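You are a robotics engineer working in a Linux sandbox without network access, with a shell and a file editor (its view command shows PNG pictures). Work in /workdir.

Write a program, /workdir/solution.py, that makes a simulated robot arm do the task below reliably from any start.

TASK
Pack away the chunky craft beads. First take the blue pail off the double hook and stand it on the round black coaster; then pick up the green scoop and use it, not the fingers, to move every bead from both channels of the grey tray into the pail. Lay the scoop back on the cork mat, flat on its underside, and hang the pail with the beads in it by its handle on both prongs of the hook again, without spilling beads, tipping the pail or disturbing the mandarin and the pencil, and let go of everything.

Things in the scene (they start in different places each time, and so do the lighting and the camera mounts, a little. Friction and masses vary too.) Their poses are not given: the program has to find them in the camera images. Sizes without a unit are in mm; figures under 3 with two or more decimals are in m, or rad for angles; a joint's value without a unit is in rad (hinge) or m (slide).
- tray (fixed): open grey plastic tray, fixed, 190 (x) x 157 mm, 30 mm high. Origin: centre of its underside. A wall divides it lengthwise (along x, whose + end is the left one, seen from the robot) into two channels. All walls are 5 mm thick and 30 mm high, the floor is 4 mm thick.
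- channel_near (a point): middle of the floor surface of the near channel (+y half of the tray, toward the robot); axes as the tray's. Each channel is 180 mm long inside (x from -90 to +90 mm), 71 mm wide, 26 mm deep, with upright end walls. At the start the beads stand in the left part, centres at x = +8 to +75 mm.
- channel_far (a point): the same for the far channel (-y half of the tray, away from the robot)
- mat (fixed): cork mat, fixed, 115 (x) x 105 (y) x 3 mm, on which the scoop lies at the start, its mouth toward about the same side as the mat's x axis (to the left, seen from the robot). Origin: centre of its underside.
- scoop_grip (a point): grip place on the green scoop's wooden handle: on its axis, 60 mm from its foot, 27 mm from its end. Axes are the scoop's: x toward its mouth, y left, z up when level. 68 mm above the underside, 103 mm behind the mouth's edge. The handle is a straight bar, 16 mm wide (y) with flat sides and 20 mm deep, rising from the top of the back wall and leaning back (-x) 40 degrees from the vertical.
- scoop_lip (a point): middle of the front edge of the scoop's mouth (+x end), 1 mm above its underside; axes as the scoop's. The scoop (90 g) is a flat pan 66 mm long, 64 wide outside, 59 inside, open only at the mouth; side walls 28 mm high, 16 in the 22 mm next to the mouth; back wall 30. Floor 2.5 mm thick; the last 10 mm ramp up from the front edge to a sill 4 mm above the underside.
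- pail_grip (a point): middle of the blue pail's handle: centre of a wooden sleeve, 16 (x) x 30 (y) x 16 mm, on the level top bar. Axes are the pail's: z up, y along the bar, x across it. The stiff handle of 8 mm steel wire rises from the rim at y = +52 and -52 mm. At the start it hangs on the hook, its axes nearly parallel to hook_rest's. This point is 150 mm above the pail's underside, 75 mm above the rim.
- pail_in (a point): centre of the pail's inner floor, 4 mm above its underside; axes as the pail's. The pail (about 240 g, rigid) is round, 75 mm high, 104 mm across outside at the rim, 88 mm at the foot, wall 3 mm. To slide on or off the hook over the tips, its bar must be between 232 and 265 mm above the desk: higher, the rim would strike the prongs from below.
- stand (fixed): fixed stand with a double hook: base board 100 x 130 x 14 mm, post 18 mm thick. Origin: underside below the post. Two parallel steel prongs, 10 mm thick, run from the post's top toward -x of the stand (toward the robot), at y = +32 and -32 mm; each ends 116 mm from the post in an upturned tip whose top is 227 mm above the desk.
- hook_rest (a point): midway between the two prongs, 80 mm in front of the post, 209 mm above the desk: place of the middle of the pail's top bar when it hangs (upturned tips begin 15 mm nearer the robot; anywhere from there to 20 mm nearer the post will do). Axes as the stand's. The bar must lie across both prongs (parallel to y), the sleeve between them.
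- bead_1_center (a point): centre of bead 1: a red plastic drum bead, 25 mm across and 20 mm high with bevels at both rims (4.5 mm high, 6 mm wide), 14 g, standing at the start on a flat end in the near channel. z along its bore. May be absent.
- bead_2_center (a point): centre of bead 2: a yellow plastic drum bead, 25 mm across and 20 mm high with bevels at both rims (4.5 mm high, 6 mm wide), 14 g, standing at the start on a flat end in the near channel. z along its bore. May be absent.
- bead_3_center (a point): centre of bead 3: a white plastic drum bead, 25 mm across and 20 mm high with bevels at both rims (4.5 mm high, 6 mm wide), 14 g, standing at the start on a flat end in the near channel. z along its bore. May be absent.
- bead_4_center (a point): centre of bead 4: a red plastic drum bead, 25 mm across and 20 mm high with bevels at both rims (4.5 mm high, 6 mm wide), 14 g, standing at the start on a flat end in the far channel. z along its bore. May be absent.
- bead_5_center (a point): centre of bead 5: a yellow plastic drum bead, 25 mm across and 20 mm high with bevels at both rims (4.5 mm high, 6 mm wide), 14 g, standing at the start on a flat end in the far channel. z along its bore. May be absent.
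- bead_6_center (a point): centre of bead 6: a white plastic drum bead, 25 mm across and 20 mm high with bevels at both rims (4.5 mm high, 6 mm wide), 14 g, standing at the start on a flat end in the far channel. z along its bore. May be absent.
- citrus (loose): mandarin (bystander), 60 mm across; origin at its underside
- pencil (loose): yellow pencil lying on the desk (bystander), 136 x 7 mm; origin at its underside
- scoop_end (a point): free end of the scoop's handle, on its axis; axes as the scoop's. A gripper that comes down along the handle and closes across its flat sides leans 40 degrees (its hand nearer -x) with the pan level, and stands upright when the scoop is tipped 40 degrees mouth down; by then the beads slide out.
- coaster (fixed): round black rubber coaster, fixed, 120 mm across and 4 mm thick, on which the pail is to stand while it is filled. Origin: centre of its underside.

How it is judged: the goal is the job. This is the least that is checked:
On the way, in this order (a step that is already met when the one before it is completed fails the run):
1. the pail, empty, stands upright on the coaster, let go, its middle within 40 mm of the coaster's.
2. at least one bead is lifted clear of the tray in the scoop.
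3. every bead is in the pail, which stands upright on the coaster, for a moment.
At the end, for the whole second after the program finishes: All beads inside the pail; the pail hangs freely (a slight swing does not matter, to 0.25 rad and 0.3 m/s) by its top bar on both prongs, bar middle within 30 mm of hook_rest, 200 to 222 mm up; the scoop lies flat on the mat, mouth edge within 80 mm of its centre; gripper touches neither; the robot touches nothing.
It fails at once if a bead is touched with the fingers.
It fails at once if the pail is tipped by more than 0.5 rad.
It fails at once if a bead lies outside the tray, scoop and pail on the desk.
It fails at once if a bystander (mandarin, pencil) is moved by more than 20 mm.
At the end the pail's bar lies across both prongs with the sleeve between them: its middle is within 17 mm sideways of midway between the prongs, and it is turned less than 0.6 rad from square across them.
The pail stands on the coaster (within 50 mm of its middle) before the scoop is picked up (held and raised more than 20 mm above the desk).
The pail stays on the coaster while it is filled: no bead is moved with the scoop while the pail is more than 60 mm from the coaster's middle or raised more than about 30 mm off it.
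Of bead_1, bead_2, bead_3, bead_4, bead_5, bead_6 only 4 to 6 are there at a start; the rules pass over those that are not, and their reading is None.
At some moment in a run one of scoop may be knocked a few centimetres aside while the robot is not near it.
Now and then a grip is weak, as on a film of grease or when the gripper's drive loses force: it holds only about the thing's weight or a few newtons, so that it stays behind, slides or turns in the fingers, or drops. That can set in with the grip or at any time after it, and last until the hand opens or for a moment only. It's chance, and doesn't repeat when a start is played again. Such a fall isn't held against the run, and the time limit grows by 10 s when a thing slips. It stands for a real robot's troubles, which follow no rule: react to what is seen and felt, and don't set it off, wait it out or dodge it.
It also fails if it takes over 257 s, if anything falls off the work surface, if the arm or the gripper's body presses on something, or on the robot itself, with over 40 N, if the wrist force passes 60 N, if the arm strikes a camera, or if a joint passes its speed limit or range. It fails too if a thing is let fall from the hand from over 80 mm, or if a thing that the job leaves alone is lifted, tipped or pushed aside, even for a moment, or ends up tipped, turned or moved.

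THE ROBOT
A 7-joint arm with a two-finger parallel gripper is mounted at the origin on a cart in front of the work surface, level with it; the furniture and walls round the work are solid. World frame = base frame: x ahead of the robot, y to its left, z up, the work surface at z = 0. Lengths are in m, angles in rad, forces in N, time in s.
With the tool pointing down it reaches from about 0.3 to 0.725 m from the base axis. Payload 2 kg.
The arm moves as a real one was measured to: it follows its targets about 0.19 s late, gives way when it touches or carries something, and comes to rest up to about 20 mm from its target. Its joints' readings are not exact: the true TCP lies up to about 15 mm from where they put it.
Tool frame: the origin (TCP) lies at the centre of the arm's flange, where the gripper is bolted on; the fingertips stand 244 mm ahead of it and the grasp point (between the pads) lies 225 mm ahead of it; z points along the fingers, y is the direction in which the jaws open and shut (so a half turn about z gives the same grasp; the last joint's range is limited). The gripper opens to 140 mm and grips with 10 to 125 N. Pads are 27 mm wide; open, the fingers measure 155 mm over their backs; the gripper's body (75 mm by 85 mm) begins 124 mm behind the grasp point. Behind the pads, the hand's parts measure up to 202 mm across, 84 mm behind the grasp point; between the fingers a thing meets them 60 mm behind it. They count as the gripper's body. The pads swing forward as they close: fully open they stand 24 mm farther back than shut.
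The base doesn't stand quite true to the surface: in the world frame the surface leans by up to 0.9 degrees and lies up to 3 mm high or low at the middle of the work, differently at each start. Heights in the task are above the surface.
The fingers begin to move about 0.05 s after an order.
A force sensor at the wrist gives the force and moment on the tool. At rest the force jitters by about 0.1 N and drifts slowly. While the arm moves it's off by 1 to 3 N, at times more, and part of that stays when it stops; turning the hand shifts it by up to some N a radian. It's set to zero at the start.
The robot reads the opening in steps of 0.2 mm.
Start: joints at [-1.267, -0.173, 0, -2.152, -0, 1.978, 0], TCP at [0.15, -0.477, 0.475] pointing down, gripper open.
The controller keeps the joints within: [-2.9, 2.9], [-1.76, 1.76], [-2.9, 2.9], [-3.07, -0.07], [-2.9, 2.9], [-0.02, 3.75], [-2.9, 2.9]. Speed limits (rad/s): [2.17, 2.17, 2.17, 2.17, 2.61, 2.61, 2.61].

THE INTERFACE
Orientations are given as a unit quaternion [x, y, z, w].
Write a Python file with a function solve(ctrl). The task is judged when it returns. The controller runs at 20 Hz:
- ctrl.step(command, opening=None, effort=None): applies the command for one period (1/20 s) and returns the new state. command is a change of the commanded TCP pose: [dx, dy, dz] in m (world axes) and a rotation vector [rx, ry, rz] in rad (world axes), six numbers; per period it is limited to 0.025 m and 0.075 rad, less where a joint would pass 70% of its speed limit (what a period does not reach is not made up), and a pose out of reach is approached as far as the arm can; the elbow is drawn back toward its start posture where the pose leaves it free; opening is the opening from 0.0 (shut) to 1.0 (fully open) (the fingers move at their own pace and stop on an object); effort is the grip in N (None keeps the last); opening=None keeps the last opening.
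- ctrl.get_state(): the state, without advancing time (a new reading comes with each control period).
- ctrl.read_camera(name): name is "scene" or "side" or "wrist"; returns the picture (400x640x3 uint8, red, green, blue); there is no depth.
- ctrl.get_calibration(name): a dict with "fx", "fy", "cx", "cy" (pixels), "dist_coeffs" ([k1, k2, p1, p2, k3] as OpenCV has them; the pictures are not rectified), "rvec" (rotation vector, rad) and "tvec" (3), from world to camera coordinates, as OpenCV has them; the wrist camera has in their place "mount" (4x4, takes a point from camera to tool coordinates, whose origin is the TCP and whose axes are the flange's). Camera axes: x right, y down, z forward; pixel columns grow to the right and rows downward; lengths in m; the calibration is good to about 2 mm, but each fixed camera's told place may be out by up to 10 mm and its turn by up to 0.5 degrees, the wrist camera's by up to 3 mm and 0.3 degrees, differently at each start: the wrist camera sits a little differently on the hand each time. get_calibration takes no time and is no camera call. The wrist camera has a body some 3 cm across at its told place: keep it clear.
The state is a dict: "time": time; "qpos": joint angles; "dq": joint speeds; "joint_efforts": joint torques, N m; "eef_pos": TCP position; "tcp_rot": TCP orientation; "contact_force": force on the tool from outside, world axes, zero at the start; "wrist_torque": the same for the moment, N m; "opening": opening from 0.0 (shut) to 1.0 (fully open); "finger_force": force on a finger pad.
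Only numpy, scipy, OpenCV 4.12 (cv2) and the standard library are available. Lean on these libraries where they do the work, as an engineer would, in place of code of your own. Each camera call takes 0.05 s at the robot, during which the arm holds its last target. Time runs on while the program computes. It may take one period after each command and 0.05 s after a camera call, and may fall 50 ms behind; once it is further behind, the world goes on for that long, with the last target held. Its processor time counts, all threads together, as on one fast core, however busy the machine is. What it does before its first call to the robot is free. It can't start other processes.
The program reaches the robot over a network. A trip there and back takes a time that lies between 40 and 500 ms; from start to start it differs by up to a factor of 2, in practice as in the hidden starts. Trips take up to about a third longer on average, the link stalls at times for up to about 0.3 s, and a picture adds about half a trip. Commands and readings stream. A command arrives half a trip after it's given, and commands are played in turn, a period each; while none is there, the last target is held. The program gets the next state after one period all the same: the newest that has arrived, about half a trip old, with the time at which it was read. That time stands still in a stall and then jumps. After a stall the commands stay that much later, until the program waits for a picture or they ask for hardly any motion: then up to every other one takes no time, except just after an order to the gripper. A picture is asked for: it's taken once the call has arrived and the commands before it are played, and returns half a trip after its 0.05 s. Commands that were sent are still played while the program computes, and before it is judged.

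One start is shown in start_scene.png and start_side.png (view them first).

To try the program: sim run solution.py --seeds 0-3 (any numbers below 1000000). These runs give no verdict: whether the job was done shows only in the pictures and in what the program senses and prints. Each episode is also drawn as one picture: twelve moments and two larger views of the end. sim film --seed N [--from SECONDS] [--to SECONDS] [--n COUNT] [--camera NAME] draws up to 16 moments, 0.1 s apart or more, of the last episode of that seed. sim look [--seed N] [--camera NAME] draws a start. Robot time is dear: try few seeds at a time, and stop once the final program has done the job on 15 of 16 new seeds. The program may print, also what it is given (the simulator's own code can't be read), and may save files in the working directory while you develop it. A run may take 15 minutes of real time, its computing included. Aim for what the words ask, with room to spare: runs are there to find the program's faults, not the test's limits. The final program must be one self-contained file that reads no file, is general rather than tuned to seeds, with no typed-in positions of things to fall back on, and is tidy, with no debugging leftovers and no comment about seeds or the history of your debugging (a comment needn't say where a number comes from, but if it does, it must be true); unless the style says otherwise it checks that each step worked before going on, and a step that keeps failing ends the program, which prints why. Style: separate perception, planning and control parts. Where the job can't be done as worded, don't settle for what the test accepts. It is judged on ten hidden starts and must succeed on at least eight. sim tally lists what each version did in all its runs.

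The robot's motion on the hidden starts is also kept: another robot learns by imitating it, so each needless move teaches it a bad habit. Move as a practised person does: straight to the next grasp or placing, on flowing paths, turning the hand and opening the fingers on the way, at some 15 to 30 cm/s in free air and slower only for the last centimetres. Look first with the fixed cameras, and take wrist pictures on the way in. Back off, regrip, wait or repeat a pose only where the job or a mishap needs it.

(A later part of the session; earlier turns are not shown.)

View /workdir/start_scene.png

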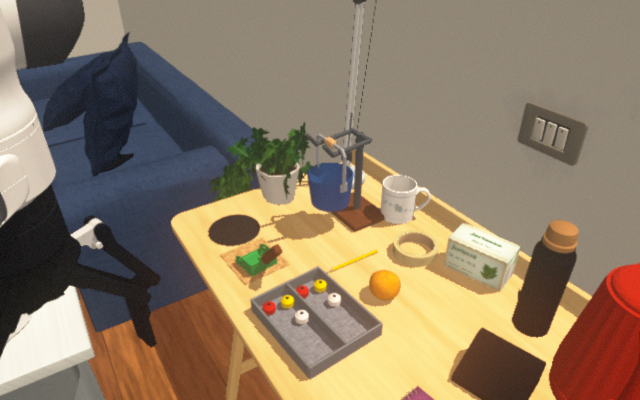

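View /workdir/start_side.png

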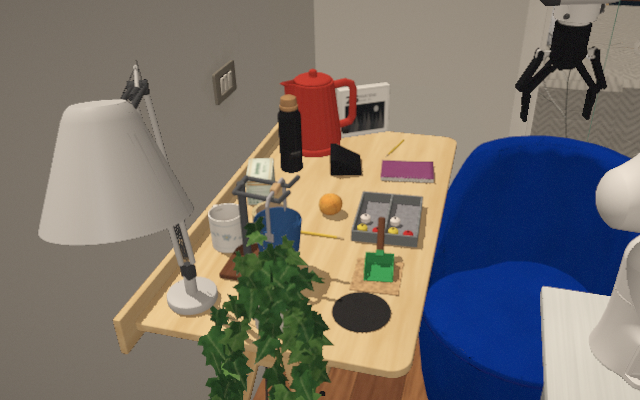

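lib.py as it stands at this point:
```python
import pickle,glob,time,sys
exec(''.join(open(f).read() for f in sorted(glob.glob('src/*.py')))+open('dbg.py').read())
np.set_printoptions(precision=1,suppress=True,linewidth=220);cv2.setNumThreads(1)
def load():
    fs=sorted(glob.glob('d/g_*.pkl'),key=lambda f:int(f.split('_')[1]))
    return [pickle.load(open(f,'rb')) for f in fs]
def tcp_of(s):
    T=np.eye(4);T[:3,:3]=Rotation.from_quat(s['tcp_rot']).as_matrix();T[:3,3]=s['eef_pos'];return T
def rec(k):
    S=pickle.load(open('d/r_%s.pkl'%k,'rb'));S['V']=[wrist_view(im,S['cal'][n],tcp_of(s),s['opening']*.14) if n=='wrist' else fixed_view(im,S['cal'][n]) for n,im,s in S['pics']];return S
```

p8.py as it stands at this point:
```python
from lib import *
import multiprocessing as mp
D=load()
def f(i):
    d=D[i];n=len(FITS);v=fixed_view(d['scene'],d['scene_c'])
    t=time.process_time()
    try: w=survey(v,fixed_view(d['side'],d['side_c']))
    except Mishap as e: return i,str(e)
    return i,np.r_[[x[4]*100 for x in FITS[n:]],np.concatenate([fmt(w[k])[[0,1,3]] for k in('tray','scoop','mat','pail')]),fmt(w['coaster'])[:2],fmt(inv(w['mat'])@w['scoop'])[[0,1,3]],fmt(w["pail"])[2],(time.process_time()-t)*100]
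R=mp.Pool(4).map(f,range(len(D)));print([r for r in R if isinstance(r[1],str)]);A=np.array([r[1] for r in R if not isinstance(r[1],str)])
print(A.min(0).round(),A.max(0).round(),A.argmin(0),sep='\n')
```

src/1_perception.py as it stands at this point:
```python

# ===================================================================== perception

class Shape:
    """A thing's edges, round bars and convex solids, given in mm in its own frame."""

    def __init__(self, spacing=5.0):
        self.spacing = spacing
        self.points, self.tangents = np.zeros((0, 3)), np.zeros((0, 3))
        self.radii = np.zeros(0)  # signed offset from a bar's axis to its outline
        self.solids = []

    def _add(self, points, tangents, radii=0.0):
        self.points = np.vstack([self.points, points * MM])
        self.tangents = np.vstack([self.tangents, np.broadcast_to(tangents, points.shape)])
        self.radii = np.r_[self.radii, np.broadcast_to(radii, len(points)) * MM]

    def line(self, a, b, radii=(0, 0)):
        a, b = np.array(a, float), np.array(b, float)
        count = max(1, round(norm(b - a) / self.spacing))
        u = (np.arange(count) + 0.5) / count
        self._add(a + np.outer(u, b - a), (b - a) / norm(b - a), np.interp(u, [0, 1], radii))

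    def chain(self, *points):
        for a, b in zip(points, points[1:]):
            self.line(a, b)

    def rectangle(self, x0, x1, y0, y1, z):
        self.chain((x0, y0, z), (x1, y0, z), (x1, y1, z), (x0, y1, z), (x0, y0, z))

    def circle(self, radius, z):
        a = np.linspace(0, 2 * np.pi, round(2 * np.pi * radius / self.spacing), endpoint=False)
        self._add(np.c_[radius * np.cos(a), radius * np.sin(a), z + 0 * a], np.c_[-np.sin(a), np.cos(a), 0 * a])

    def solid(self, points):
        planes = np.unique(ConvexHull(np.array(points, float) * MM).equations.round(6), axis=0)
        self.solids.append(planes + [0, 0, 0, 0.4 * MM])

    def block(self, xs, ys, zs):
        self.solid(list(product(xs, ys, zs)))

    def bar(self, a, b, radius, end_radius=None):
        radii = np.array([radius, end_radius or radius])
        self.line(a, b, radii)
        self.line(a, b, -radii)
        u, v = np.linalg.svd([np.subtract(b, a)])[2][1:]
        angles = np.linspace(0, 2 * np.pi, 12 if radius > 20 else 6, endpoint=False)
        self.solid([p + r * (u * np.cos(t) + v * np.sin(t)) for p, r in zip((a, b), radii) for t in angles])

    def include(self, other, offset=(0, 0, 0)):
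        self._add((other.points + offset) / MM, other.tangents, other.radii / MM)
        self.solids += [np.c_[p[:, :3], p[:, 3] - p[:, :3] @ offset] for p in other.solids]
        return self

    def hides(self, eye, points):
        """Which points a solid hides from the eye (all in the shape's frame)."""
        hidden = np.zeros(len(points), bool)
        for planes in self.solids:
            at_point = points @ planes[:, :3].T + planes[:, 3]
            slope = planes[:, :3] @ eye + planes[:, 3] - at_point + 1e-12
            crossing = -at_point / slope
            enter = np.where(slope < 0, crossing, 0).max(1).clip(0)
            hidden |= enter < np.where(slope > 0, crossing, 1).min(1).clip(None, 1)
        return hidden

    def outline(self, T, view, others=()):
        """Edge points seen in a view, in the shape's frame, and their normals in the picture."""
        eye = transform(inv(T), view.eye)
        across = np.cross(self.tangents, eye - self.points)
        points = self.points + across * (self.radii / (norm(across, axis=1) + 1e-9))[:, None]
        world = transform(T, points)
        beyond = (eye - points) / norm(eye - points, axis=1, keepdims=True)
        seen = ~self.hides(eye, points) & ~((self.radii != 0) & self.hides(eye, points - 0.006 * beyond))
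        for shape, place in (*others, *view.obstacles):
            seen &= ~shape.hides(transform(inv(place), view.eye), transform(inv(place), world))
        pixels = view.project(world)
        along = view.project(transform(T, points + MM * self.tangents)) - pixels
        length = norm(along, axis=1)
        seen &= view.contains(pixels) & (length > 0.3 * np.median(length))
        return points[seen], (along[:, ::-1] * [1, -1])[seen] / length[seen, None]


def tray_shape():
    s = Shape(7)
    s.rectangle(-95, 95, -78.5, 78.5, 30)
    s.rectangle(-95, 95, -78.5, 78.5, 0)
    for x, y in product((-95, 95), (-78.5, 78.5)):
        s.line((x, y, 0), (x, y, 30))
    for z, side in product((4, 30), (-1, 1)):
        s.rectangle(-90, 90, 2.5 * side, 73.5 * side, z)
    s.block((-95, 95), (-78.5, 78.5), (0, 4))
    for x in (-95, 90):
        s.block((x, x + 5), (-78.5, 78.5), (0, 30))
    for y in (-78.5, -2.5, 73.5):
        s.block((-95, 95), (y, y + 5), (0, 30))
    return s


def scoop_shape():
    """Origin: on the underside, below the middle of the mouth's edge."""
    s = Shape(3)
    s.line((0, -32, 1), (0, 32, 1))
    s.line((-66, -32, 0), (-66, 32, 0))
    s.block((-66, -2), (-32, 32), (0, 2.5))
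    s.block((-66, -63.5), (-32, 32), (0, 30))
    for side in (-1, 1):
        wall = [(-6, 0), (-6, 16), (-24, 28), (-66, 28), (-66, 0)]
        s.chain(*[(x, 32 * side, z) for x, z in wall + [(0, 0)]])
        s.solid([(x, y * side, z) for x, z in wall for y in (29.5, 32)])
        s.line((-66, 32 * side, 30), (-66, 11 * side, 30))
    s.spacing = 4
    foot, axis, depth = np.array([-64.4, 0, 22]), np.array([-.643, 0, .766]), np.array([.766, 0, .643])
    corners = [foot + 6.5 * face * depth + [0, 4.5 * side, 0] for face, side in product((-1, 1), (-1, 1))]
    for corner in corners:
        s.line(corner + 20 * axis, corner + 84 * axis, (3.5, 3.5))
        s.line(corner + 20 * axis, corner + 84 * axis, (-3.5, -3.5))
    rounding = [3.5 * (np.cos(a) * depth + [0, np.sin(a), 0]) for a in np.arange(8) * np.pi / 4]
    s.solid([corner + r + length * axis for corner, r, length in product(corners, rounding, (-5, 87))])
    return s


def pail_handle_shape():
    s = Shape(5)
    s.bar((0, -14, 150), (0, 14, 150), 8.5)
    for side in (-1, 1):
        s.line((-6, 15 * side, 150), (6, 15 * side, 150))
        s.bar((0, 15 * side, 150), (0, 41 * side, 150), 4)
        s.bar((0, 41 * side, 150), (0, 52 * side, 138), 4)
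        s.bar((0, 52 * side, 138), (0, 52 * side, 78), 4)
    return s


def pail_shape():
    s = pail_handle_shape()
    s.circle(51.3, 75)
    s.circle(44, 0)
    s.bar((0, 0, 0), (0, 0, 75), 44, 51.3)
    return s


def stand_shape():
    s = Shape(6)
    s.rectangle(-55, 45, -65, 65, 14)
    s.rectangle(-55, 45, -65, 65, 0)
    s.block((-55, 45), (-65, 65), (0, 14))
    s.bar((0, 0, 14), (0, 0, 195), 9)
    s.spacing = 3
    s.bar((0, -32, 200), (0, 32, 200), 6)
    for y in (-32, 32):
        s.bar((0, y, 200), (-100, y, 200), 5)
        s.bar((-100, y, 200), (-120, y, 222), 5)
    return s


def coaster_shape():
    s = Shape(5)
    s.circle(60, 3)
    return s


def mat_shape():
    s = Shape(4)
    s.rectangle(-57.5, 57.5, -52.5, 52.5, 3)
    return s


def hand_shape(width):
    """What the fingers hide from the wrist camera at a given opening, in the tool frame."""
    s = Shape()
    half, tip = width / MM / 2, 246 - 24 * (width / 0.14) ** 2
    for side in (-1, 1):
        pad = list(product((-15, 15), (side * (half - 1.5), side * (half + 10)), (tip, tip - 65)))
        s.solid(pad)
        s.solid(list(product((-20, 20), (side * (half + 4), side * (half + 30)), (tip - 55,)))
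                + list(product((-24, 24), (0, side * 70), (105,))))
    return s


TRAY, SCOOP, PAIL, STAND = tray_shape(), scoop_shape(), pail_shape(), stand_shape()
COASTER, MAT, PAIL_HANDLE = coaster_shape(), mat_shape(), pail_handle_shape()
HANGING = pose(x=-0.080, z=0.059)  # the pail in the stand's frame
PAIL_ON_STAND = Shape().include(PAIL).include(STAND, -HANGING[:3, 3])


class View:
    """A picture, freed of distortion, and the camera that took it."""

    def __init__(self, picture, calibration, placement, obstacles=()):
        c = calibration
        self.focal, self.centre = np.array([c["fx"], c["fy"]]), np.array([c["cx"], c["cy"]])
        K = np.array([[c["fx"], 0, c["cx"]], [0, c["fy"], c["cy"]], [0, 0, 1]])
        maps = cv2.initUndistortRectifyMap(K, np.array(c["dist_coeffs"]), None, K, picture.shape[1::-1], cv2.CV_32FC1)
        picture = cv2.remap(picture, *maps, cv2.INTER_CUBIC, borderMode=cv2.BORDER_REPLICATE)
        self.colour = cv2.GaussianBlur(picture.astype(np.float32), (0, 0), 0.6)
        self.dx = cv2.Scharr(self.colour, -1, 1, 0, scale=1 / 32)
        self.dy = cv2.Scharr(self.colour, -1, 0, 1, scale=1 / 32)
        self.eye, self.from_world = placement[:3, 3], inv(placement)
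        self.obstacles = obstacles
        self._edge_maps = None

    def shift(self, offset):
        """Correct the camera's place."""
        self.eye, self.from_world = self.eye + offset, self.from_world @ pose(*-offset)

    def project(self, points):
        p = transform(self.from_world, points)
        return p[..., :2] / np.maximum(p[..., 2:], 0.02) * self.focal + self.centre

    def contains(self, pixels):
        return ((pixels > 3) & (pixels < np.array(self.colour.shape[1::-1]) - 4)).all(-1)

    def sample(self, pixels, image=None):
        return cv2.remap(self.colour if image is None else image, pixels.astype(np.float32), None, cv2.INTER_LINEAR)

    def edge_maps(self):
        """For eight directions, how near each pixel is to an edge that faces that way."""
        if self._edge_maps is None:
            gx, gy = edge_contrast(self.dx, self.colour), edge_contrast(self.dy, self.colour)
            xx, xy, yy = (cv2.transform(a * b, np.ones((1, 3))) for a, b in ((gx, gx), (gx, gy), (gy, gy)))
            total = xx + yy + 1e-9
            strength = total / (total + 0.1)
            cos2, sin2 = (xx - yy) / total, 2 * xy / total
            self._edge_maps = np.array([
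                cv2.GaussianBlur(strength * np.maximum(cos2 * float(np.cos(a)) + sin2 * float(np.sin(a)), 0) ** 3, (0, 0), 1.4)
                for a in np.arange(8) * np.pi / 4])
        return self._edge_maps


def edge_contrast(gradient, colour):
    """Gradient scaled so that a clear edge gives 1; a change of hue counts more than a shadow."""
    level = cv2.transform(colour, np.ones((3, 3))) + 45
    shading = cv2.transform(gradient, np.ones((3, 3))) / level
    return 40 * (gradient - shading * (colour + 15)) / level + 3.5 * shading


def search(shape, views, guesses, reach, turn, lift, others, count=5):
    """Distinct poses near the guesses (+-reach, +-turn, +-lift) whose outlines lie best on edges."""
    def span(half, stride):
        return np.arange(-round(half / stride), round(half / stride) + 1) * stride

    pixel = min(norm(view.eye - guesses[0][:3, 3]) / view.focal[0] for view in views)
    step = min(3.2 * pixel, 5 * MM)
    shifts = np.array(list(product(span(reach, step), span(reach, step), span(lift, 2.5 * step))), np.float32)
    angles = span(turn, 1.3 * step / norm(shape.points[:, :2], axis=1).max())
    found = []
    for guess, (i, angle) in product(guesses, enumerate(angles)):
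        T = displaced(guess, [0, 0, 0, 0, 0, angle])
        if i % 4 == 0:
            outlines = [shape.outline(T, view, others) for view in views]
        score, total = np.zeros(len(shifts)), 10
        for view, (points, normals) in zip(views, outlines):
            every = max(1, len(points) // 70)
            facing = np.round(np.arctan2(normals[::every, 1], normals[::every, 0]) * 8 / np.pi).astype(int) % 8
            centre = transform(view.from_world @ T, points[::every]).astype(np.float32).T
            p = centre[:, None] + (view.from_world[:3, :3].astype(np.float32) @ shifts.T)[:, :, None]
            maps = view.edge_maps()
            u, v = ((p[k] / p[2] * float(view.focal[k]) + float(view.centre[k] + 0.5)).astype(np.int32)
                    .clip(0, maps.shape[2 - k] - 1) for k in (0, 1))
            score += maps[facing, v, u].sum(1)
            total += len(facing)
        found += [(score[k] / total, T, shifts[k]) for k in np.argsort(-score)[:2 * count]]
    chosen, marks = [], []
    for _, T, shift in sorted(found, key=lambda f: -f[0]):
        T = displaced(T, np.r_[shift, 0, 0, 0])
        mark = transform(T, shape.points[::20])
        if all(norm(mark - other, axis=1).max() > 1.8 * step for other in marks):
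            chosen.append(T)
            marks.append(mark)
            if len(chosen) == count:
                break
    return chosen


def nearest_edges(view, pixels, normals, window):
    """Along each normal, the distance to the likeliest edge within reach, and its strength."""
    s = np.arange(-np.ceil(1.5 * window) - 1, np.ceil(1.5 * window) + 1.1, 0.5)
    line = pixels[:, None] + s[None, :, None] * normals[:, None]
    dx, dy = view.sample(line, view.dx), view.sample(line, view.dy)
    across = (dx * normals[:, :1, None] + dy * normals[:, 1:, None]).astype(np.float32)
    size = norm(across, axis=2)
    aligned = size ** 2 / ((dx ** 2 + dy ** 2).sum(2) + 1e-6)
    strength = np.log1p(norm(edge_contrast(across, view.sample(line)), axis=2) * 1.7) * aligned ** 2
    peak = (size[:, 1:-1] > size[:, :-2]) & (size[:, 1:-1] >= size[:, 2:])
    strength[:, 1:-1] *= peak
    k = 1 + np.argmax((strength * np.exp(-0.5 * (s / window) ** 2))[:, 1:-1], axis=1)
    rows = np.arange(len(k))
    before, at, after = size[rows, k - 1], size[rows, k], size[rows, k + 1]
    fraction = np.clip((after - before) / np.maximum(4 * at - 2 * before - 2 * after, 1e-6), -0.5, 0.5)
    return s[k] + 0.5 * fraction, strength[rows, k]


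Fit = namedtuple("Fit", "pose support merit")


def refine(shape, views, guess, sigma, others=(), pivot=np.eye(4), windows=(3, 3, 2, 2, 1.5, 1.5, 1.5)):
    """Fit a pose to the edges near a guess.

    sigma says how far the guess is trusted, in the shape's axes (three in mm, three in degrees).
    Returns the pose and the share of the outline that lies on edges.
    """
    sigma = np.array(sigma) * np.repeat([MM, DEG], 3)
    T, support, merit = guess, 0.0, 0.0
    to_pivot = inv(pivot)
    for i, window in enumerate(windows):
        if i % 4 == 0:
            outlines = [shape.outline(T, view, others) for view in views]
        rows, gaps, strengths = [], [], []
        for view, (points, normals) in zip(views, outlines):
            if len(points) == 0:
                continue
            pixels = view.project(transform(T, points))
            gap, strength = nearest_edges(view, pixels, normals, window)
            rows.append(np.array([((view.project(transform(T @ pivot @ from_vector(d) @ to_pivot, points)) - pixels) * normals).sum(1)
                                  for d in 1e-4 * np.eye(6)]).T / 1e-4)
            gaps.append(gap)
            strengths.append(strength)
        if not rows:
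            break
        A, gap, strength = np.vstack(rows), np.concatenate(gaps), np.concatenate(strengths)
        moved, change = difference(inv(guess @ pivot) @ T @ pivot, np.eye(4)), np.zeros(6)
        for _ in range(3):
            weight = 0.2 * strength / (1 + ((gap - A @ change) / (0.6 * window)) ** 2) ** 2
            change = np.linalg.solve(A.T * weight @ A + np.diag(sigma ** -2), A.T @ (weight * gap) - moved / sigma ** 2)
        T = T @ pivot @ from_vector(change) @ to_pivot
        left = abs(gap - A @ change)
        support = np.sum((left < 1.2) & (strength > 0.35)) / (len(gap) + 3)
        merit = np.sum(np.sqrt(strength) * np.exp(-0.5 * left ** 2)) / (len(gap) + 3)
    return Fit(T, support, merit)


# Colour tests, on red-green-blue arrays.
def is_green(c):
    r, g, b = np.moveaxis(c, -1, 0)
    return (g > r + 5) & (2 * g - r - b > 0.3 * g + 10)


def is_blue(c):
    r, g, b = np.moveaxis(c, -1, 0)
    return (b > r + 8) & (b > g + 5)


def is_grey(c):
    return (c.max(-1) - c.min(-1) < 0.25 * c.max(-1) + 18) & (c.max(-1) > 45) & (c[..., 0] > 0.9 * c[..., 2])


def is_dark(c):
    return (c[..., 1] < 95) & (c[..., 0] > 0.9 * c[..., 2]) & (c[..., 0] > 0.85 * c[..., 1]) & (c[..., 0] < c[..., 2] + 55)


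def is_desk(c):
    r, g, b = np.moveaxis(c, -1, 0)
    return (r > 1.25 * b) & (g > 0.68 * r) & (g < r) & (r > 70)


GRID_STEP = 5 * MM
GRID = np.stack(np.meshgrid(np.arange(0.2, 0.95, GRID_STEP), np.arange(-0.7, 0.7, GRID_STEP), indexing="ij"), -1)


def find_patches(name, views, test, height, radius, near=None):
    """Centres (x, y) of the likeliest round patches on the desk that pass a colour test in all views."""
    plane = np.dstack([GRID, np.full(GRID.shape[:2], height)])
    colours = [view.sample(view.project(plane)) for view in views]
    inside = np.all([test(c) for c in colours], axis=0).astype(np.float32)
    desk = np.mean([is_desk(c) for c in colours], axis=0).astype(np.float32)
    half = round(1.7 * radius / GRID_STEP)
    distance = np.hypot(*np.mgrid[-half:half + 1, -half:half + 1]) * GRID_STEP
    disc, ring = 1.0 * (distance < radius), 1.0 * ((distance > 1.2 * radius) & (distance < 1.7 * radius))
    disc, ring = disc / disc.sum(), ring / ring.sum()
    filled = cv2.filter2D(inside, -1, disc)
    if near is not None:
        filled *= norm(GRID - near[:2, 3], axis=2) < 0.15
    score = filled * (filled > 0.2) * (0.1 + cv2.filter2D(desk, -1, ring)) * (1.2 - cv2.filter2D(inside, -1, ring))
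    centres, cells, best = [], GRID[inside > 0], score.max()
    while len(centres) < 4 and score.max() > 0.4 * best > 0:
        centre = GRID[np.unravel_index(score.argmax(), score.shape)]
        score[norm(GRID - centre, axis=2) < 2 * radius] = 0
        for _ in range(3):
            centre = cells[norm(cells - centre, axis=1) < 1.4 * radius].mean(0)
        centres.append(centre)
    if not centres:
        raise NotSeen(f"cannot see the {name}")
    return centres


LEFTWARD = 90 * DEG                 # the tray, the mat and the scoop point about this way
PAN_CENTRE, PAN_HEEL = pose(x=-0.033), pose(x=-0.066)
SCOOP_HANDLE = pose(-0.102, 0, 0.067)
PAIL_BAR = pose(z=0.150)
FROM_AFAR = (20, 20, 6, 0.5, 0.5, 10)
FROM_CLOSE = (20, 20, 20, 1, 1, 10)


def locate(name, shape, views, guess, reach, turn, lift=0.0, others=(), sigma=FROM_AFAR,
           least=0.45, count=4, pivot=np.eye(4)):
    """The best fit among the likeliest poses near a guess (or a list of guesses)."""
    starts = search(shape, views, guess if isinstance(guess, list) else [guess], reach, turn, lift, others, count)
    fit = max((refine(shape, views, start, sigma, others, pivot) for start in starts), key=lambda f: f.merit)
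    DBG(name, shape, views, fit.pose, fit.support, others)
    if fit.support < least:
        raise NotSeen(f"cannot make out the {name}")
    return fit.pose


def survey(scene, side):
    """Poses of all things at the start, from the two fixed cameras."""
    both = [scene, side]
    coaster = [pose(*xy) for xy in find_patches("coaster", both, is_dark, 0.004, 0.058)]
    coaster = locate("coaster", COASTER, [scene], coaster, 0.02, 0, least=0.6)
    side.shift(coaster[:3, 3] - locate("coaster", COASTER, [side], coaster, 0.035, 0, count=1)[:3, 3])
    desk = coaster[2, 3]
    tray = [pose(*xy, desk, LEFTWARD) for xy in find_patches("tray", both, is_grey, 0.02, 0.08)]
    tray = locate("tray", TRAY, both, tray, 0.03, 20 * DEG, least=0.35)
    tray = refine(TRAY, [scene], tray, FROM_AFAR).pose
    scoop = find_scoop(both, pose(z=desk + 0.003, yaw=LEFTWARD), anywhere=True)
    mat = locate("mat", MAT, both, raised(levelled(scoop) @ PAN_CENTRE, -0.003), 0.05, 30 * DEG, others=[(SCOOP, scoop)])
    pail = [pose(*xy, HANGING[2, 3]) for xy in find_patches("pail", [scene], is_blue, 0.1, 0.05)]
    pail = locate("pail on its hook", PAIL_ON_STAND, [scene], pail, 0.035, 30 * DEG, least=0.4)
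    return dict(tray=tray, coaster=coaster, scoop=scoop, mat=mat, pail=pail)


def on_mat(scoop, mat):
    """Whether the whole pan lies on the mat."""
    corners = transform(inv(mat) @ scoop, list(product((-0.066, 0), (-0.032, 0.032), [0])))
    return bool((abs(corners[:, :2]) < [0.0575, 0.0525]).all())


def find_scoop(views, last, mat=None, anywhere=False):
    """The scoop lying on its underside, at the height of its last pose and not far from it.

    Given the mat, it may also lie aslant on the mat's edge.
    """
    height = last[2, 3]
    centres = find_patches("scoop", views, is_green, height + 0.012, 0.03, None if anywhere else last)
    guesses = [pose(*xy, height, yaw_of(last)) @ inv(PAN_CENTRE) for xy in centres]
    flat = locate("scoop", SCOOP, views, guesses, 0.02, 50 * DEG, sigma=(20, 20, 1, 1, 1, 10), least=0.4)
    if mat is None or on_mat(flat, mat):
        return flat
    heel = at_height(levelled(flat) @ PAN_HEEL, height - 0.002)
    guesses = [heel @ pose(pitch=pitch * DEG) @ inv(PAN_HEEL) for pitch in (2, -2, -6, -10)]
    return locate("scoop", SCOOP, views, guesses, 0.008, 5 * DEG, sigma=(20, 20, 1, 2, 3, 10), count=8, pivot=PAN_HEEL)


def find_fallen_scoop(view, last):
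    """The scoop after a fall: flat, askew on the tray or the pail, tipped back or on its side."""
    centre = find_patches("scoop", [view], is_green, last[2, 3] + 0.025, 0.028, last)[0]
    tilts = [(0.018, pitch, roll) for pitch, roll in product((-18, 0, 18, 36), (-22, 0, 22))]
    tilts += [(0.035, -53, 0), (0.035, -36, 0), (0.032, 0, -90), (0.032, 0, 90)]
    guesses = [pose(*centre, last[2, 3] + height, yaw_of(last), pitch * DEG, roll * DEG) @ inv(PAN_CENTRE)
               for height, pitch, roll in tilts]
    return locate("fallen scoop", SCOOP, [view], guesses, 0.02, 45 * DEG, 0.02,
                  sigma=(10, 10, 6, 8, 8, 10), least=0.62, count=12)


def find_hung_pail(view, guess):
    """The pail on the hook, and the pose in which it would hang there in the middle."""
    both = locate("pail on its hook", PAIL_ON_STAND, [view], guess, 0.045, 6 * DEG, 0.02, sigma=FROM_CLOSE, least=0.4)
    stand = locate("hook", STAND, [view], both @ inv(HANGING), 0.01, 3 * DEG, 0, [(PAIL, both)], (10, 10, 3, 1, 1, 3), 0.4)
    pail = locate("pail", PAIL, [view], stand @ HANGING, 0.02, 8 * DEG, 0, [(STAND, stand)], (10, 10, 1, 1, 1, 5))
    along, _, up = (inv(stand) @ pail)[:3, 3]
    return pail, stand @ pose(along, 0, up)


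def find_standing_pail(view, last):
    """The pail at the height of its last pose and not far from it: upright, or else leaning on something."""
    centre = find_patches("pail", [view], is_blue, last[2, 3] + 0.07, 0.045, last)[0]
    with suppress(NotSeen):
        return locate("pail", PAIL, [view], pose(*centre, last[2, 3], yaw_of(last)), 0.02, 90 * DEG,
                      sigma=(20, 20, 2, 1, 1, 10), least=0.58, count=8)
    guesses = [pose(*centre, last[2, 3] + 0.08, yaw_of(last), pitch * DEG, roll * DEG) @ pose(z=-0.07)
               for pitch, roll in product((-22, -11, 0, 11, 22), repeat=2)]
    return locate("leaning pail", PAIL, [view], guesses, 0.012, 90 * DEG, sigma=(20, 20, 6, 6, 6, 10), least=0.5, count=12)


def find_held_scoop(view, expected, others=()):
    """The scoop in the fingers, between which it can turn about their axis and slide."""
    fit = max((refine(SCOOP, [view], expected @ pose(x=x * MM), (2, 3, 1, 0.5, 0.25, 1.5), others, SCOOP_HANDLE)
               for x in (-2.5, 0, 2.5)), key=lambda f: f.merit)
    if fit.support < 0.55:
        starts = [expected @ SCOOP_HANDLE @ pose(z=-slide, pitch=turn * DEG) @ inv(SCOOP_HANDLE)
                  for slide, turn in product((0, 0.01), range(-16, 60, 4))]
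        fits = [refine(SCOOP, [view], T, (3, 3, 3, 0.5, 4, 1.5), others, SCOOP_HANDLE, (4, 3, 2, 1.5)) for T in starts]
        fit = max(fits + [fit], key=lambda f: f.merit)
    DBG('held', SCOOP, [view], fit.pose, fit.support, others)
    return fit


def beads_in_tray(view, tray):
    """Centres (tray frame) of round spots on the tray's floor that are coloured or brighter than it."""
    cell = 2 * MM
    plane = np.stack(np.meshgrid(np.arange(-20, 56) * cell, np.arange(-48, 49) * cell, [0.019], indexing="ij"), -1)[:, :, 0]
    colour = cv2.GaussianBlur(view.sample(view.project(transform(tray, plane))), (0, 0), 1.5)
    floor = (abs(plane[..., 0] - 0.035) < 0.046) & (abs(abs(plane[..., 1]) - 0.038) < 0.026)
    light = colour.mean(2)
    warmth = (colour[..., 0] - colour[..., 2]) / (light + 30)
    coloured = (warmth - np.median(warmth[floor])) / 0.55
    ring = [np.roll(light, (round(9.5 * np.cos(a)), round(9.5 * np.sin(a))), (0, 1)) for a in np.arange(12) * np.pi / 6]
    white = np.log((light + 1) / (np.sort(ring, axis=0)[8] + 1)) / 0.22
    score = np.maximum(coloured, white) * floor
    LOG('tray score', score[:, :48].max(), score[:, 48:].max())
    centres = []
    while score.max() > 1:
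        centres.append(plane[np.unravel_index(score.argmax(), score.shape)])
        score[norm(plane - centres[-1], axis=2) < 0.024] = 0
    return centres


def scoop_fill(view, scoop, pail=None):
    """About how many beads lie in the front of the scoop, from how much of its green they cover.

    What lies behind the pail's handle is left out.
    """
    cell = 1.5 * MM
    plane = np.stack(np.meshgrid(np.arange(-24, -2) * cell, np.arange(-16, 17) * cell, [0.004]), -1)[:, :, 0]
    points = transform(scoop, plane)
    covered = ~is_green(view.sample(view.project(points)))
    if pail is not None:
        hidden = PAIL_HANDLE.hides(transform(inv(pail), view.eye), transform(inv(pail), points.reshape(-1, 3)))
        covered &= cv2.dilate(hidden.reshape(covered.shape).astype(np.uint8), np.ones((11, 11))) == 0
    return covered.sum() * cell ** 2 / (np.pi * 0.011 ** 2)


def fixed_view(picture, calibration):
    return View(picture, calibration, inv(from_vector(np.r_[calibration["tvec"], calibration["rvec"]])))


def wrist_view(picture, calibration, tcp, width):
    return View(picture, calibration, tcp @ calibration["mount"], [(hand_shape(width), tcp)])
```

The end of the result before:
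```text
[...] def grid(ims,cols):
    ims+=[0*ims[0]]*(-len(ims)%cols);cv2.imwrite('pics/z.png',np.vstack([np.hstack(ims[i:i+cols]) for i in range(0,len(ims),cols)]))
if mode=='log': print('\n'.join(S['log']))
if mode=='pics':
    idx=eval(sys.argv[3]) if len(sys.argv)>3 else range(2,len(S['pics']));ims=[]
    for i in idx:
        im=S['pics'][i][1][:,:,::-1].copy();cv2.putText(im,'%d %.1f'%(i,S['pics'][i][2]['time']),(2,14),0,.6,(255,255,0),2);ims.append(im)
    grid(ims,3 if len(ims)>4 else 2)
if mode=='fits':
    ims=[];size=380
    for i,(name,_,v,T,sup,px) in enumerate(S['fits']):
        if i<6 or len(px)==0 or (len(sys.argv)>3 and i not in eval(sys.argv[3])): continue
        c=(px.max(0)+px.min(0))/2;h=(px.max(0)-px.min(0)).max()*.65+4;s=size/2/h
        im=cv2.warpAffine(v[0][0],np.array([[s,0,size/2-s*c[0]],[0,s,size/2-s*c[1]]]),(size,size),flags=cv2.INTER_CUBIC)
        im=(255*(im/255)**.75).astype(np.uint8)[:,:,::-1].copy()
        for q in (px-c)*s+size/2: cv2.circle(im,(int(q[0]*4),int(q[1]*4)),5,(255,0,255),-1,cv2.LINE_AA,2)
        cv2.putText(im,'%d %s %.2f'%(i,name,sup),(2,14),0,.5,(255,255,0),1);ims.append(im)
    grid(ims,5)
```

```bash
cd /workdir && cat > p10.py <<'E'
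from lib import *
D=load();F=[]
for i in (82,91,86):
    d=D[i];n=len(FITS);v=fixed_view(d['scene'],d['scene_c'])
    try: w=survey(v,fixed_view(d['side'],d['side_c']))
    except Mishap as e: print(e)
    print([(f[0],round(f[4],2)) for f in FITS[n:]])
    for f in FITS[n:]:
        if f[0][:3] in('mat','pai'):
            F.append(f)
            if len(f[2])>1: F.append((f[0],f[1],f[2][1:],*f[3:]))
    print(find_patches("pail",[v],is_blue,.1,.05))
print(D[91]['scene'][160:195:6,315:355:6])
sheet(F,4)
E
OMP_NUM_THREADS=1 python3 p10.py
```

View /workdir/pics/z.png

```text
cannot make out the mat
[('coaster', np.float64(0.94)), ('coaster', np.float64(0.86)), ('tray', np.float64(0.67)), ('scoop', np.float64(0.9)), ('mat', np.float64(0.45))]
[array([ 0.7, -0.1]), array([ 0.3, -0.2]), array([ 0.7, -0. ]), array([0.4, 0.1])]
cannot make out the pail on its hook
[('coaster', np.float64(0.96)), ('coaster', np.float64(0.96)), ('tray', np.float64(0.69)), ('scoop', np.float64(0.89)), ('mat', np.float64(0.82)), ('pail on its hook', np.float64(0.09))]
[array([ 0.3, -0.2]), array([ 0.3, -0.1]), array([0.7, 0.6]), array([0.7, 0.4])]
[('coaster', np.float64(0.96)), ('coaster', np.float64(0.82)), ('tray', np.float64(0.73)), ('scoop', np.float64(0.92)), ('mat', np.float64(0.86)), ('pail on its hook', np.float64(0.69))]
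[array([ 0.7, -0.1]), array([ 0.7, -0. ]), array([ 0.3, -0.2]), array([ 0.3, -0.1])]
[[[144 124 109]
  [232 188 123]
  [217 196 180]
  [159 138 121]
  [178 159 140]
  [215 173 134]
  [182 140  92]]

 [[114  94 100]
  [112  95  99]
  [112  96 102]
  [110  97 108]
  [122 106 108]
  [138 126 126]
  [198 174 151]]

 [[113  93  94]
  [112  94 100]
  [114  93  97]
  [112  92  95]
  [122 105 108]
  [114  99 111]
  [224 205 180]]

 [[122  97  97]
  [123 100 105]
  [117  97 104]
  [115  92  92]
  [124 104 108]
  [115 103 115]
  [166 131  96]]

 [[126 101 105]
  [123 102 111]
  [120 103 117]
  [121 104 113]
  [128 109 100]
  [ 97  81  89]
  [251 216 128]]

 [[118  93  98]
  [116  91  92]
  [109  86  91]
  [148 123 111]
  [133 115 107]
  [ 87  74  82]
  [251 216 125]]]
```

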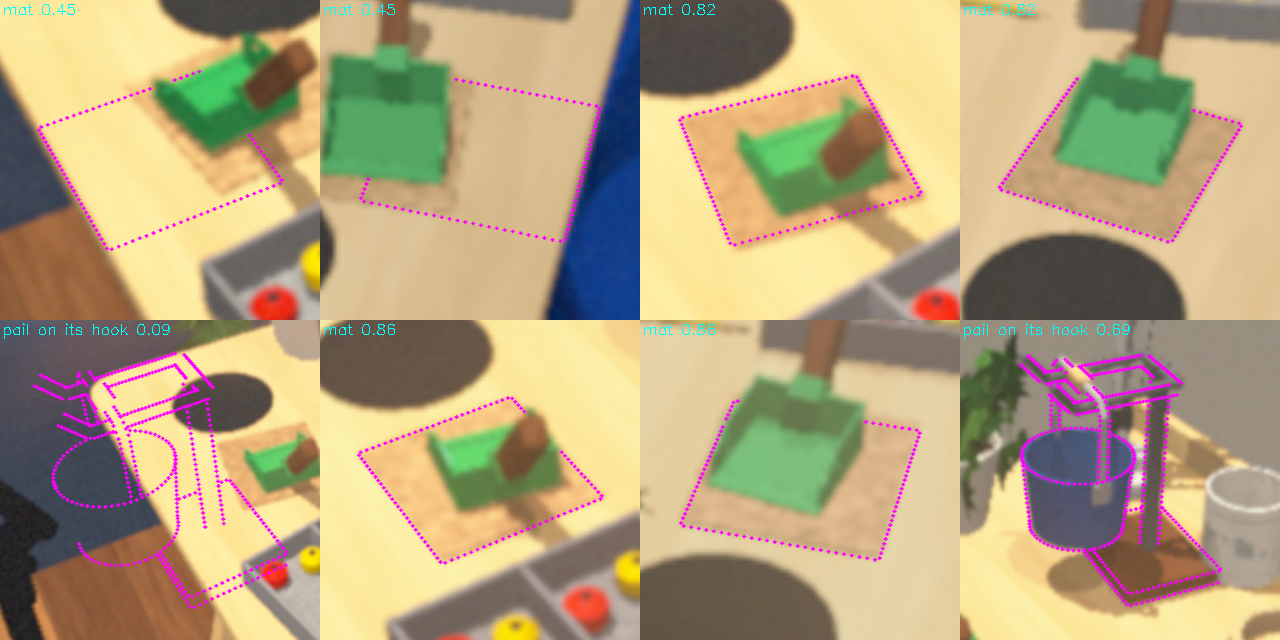

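```bash
cd /workdir && OMP_NUM_THREADS=1 python3 p8.py
python3 - <<'E'
p='src/1_perception.py';s=open(p).read()
s=s.replace('''def is_grey(c):''','''def is_bluish(c):
    """Also passes blue that glare has washed out."""
    return c[..., 2] > c[..., 1] - 2


def is_grey(c):''')
s=s.replace('''    pail = [pose(*xy, HANGING[2, 3]) for xy in find_patches("pail", [scene], is_blue, 0.1, 0.05)]
''','''    pail = [pose(*xy, HANGING[2, 3]) for xy in find_patches("pail", [scene], is_bluish, 0.1, 0.05)]
''')
s=s.replace("0.05, 30 * DEG, others=[(SCOOP, scoop)])","0.03, 30 * DEG, others=[(SCOOP, scoop)])")
open(p,'w').write(s)
E
OMP_NUM_THREADS=1 python3 p8.py
```

```text
[(82, 'cannot make out the mat'), (91, 'cannot make out the pail on its hook')]
[  77.   73.   52.   79.   47.   54.  488. -333.   81.  468.  -97.   67.  469. -123.   79.  696. -123.  -16.  490.   -0.   21.  -20.  -15.   46.   81.]
[  96.   96.   76.   96.   94.   77.  522. -288.  100.  546.  -40.  118.  540.  -76.  106.  731.  -36.    4.  558.   52.   47.   16.   15.   65.  145.]
[ 74   9  86  18  86  17  30  75  61  65  47  94  18  93  95  17  70  96  30  66  47 105  79  42  67]
[(84, 'cannot make out the pail on its hook')]
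[  77.   73.   52.   79.   47.   55.  488. -333.   81.  468.  -97.   67.  469. -123.   79.  696. -123.  -16.  490.   -0.   21.  -20.  -15.   45.   85.]
[  96.   96.   76.   96.   94.   78.  522. -288.  100.  546.  -40.  118.  540.  -76.  106.  731.  -36.    5.  558.   52.   58.   16.   15.   65.  132.]
[ 74   9  86  18  86  17  30  75  61  65  47  95  18  94  96  17  70  97  30  66  47 106  79  42   9]
```

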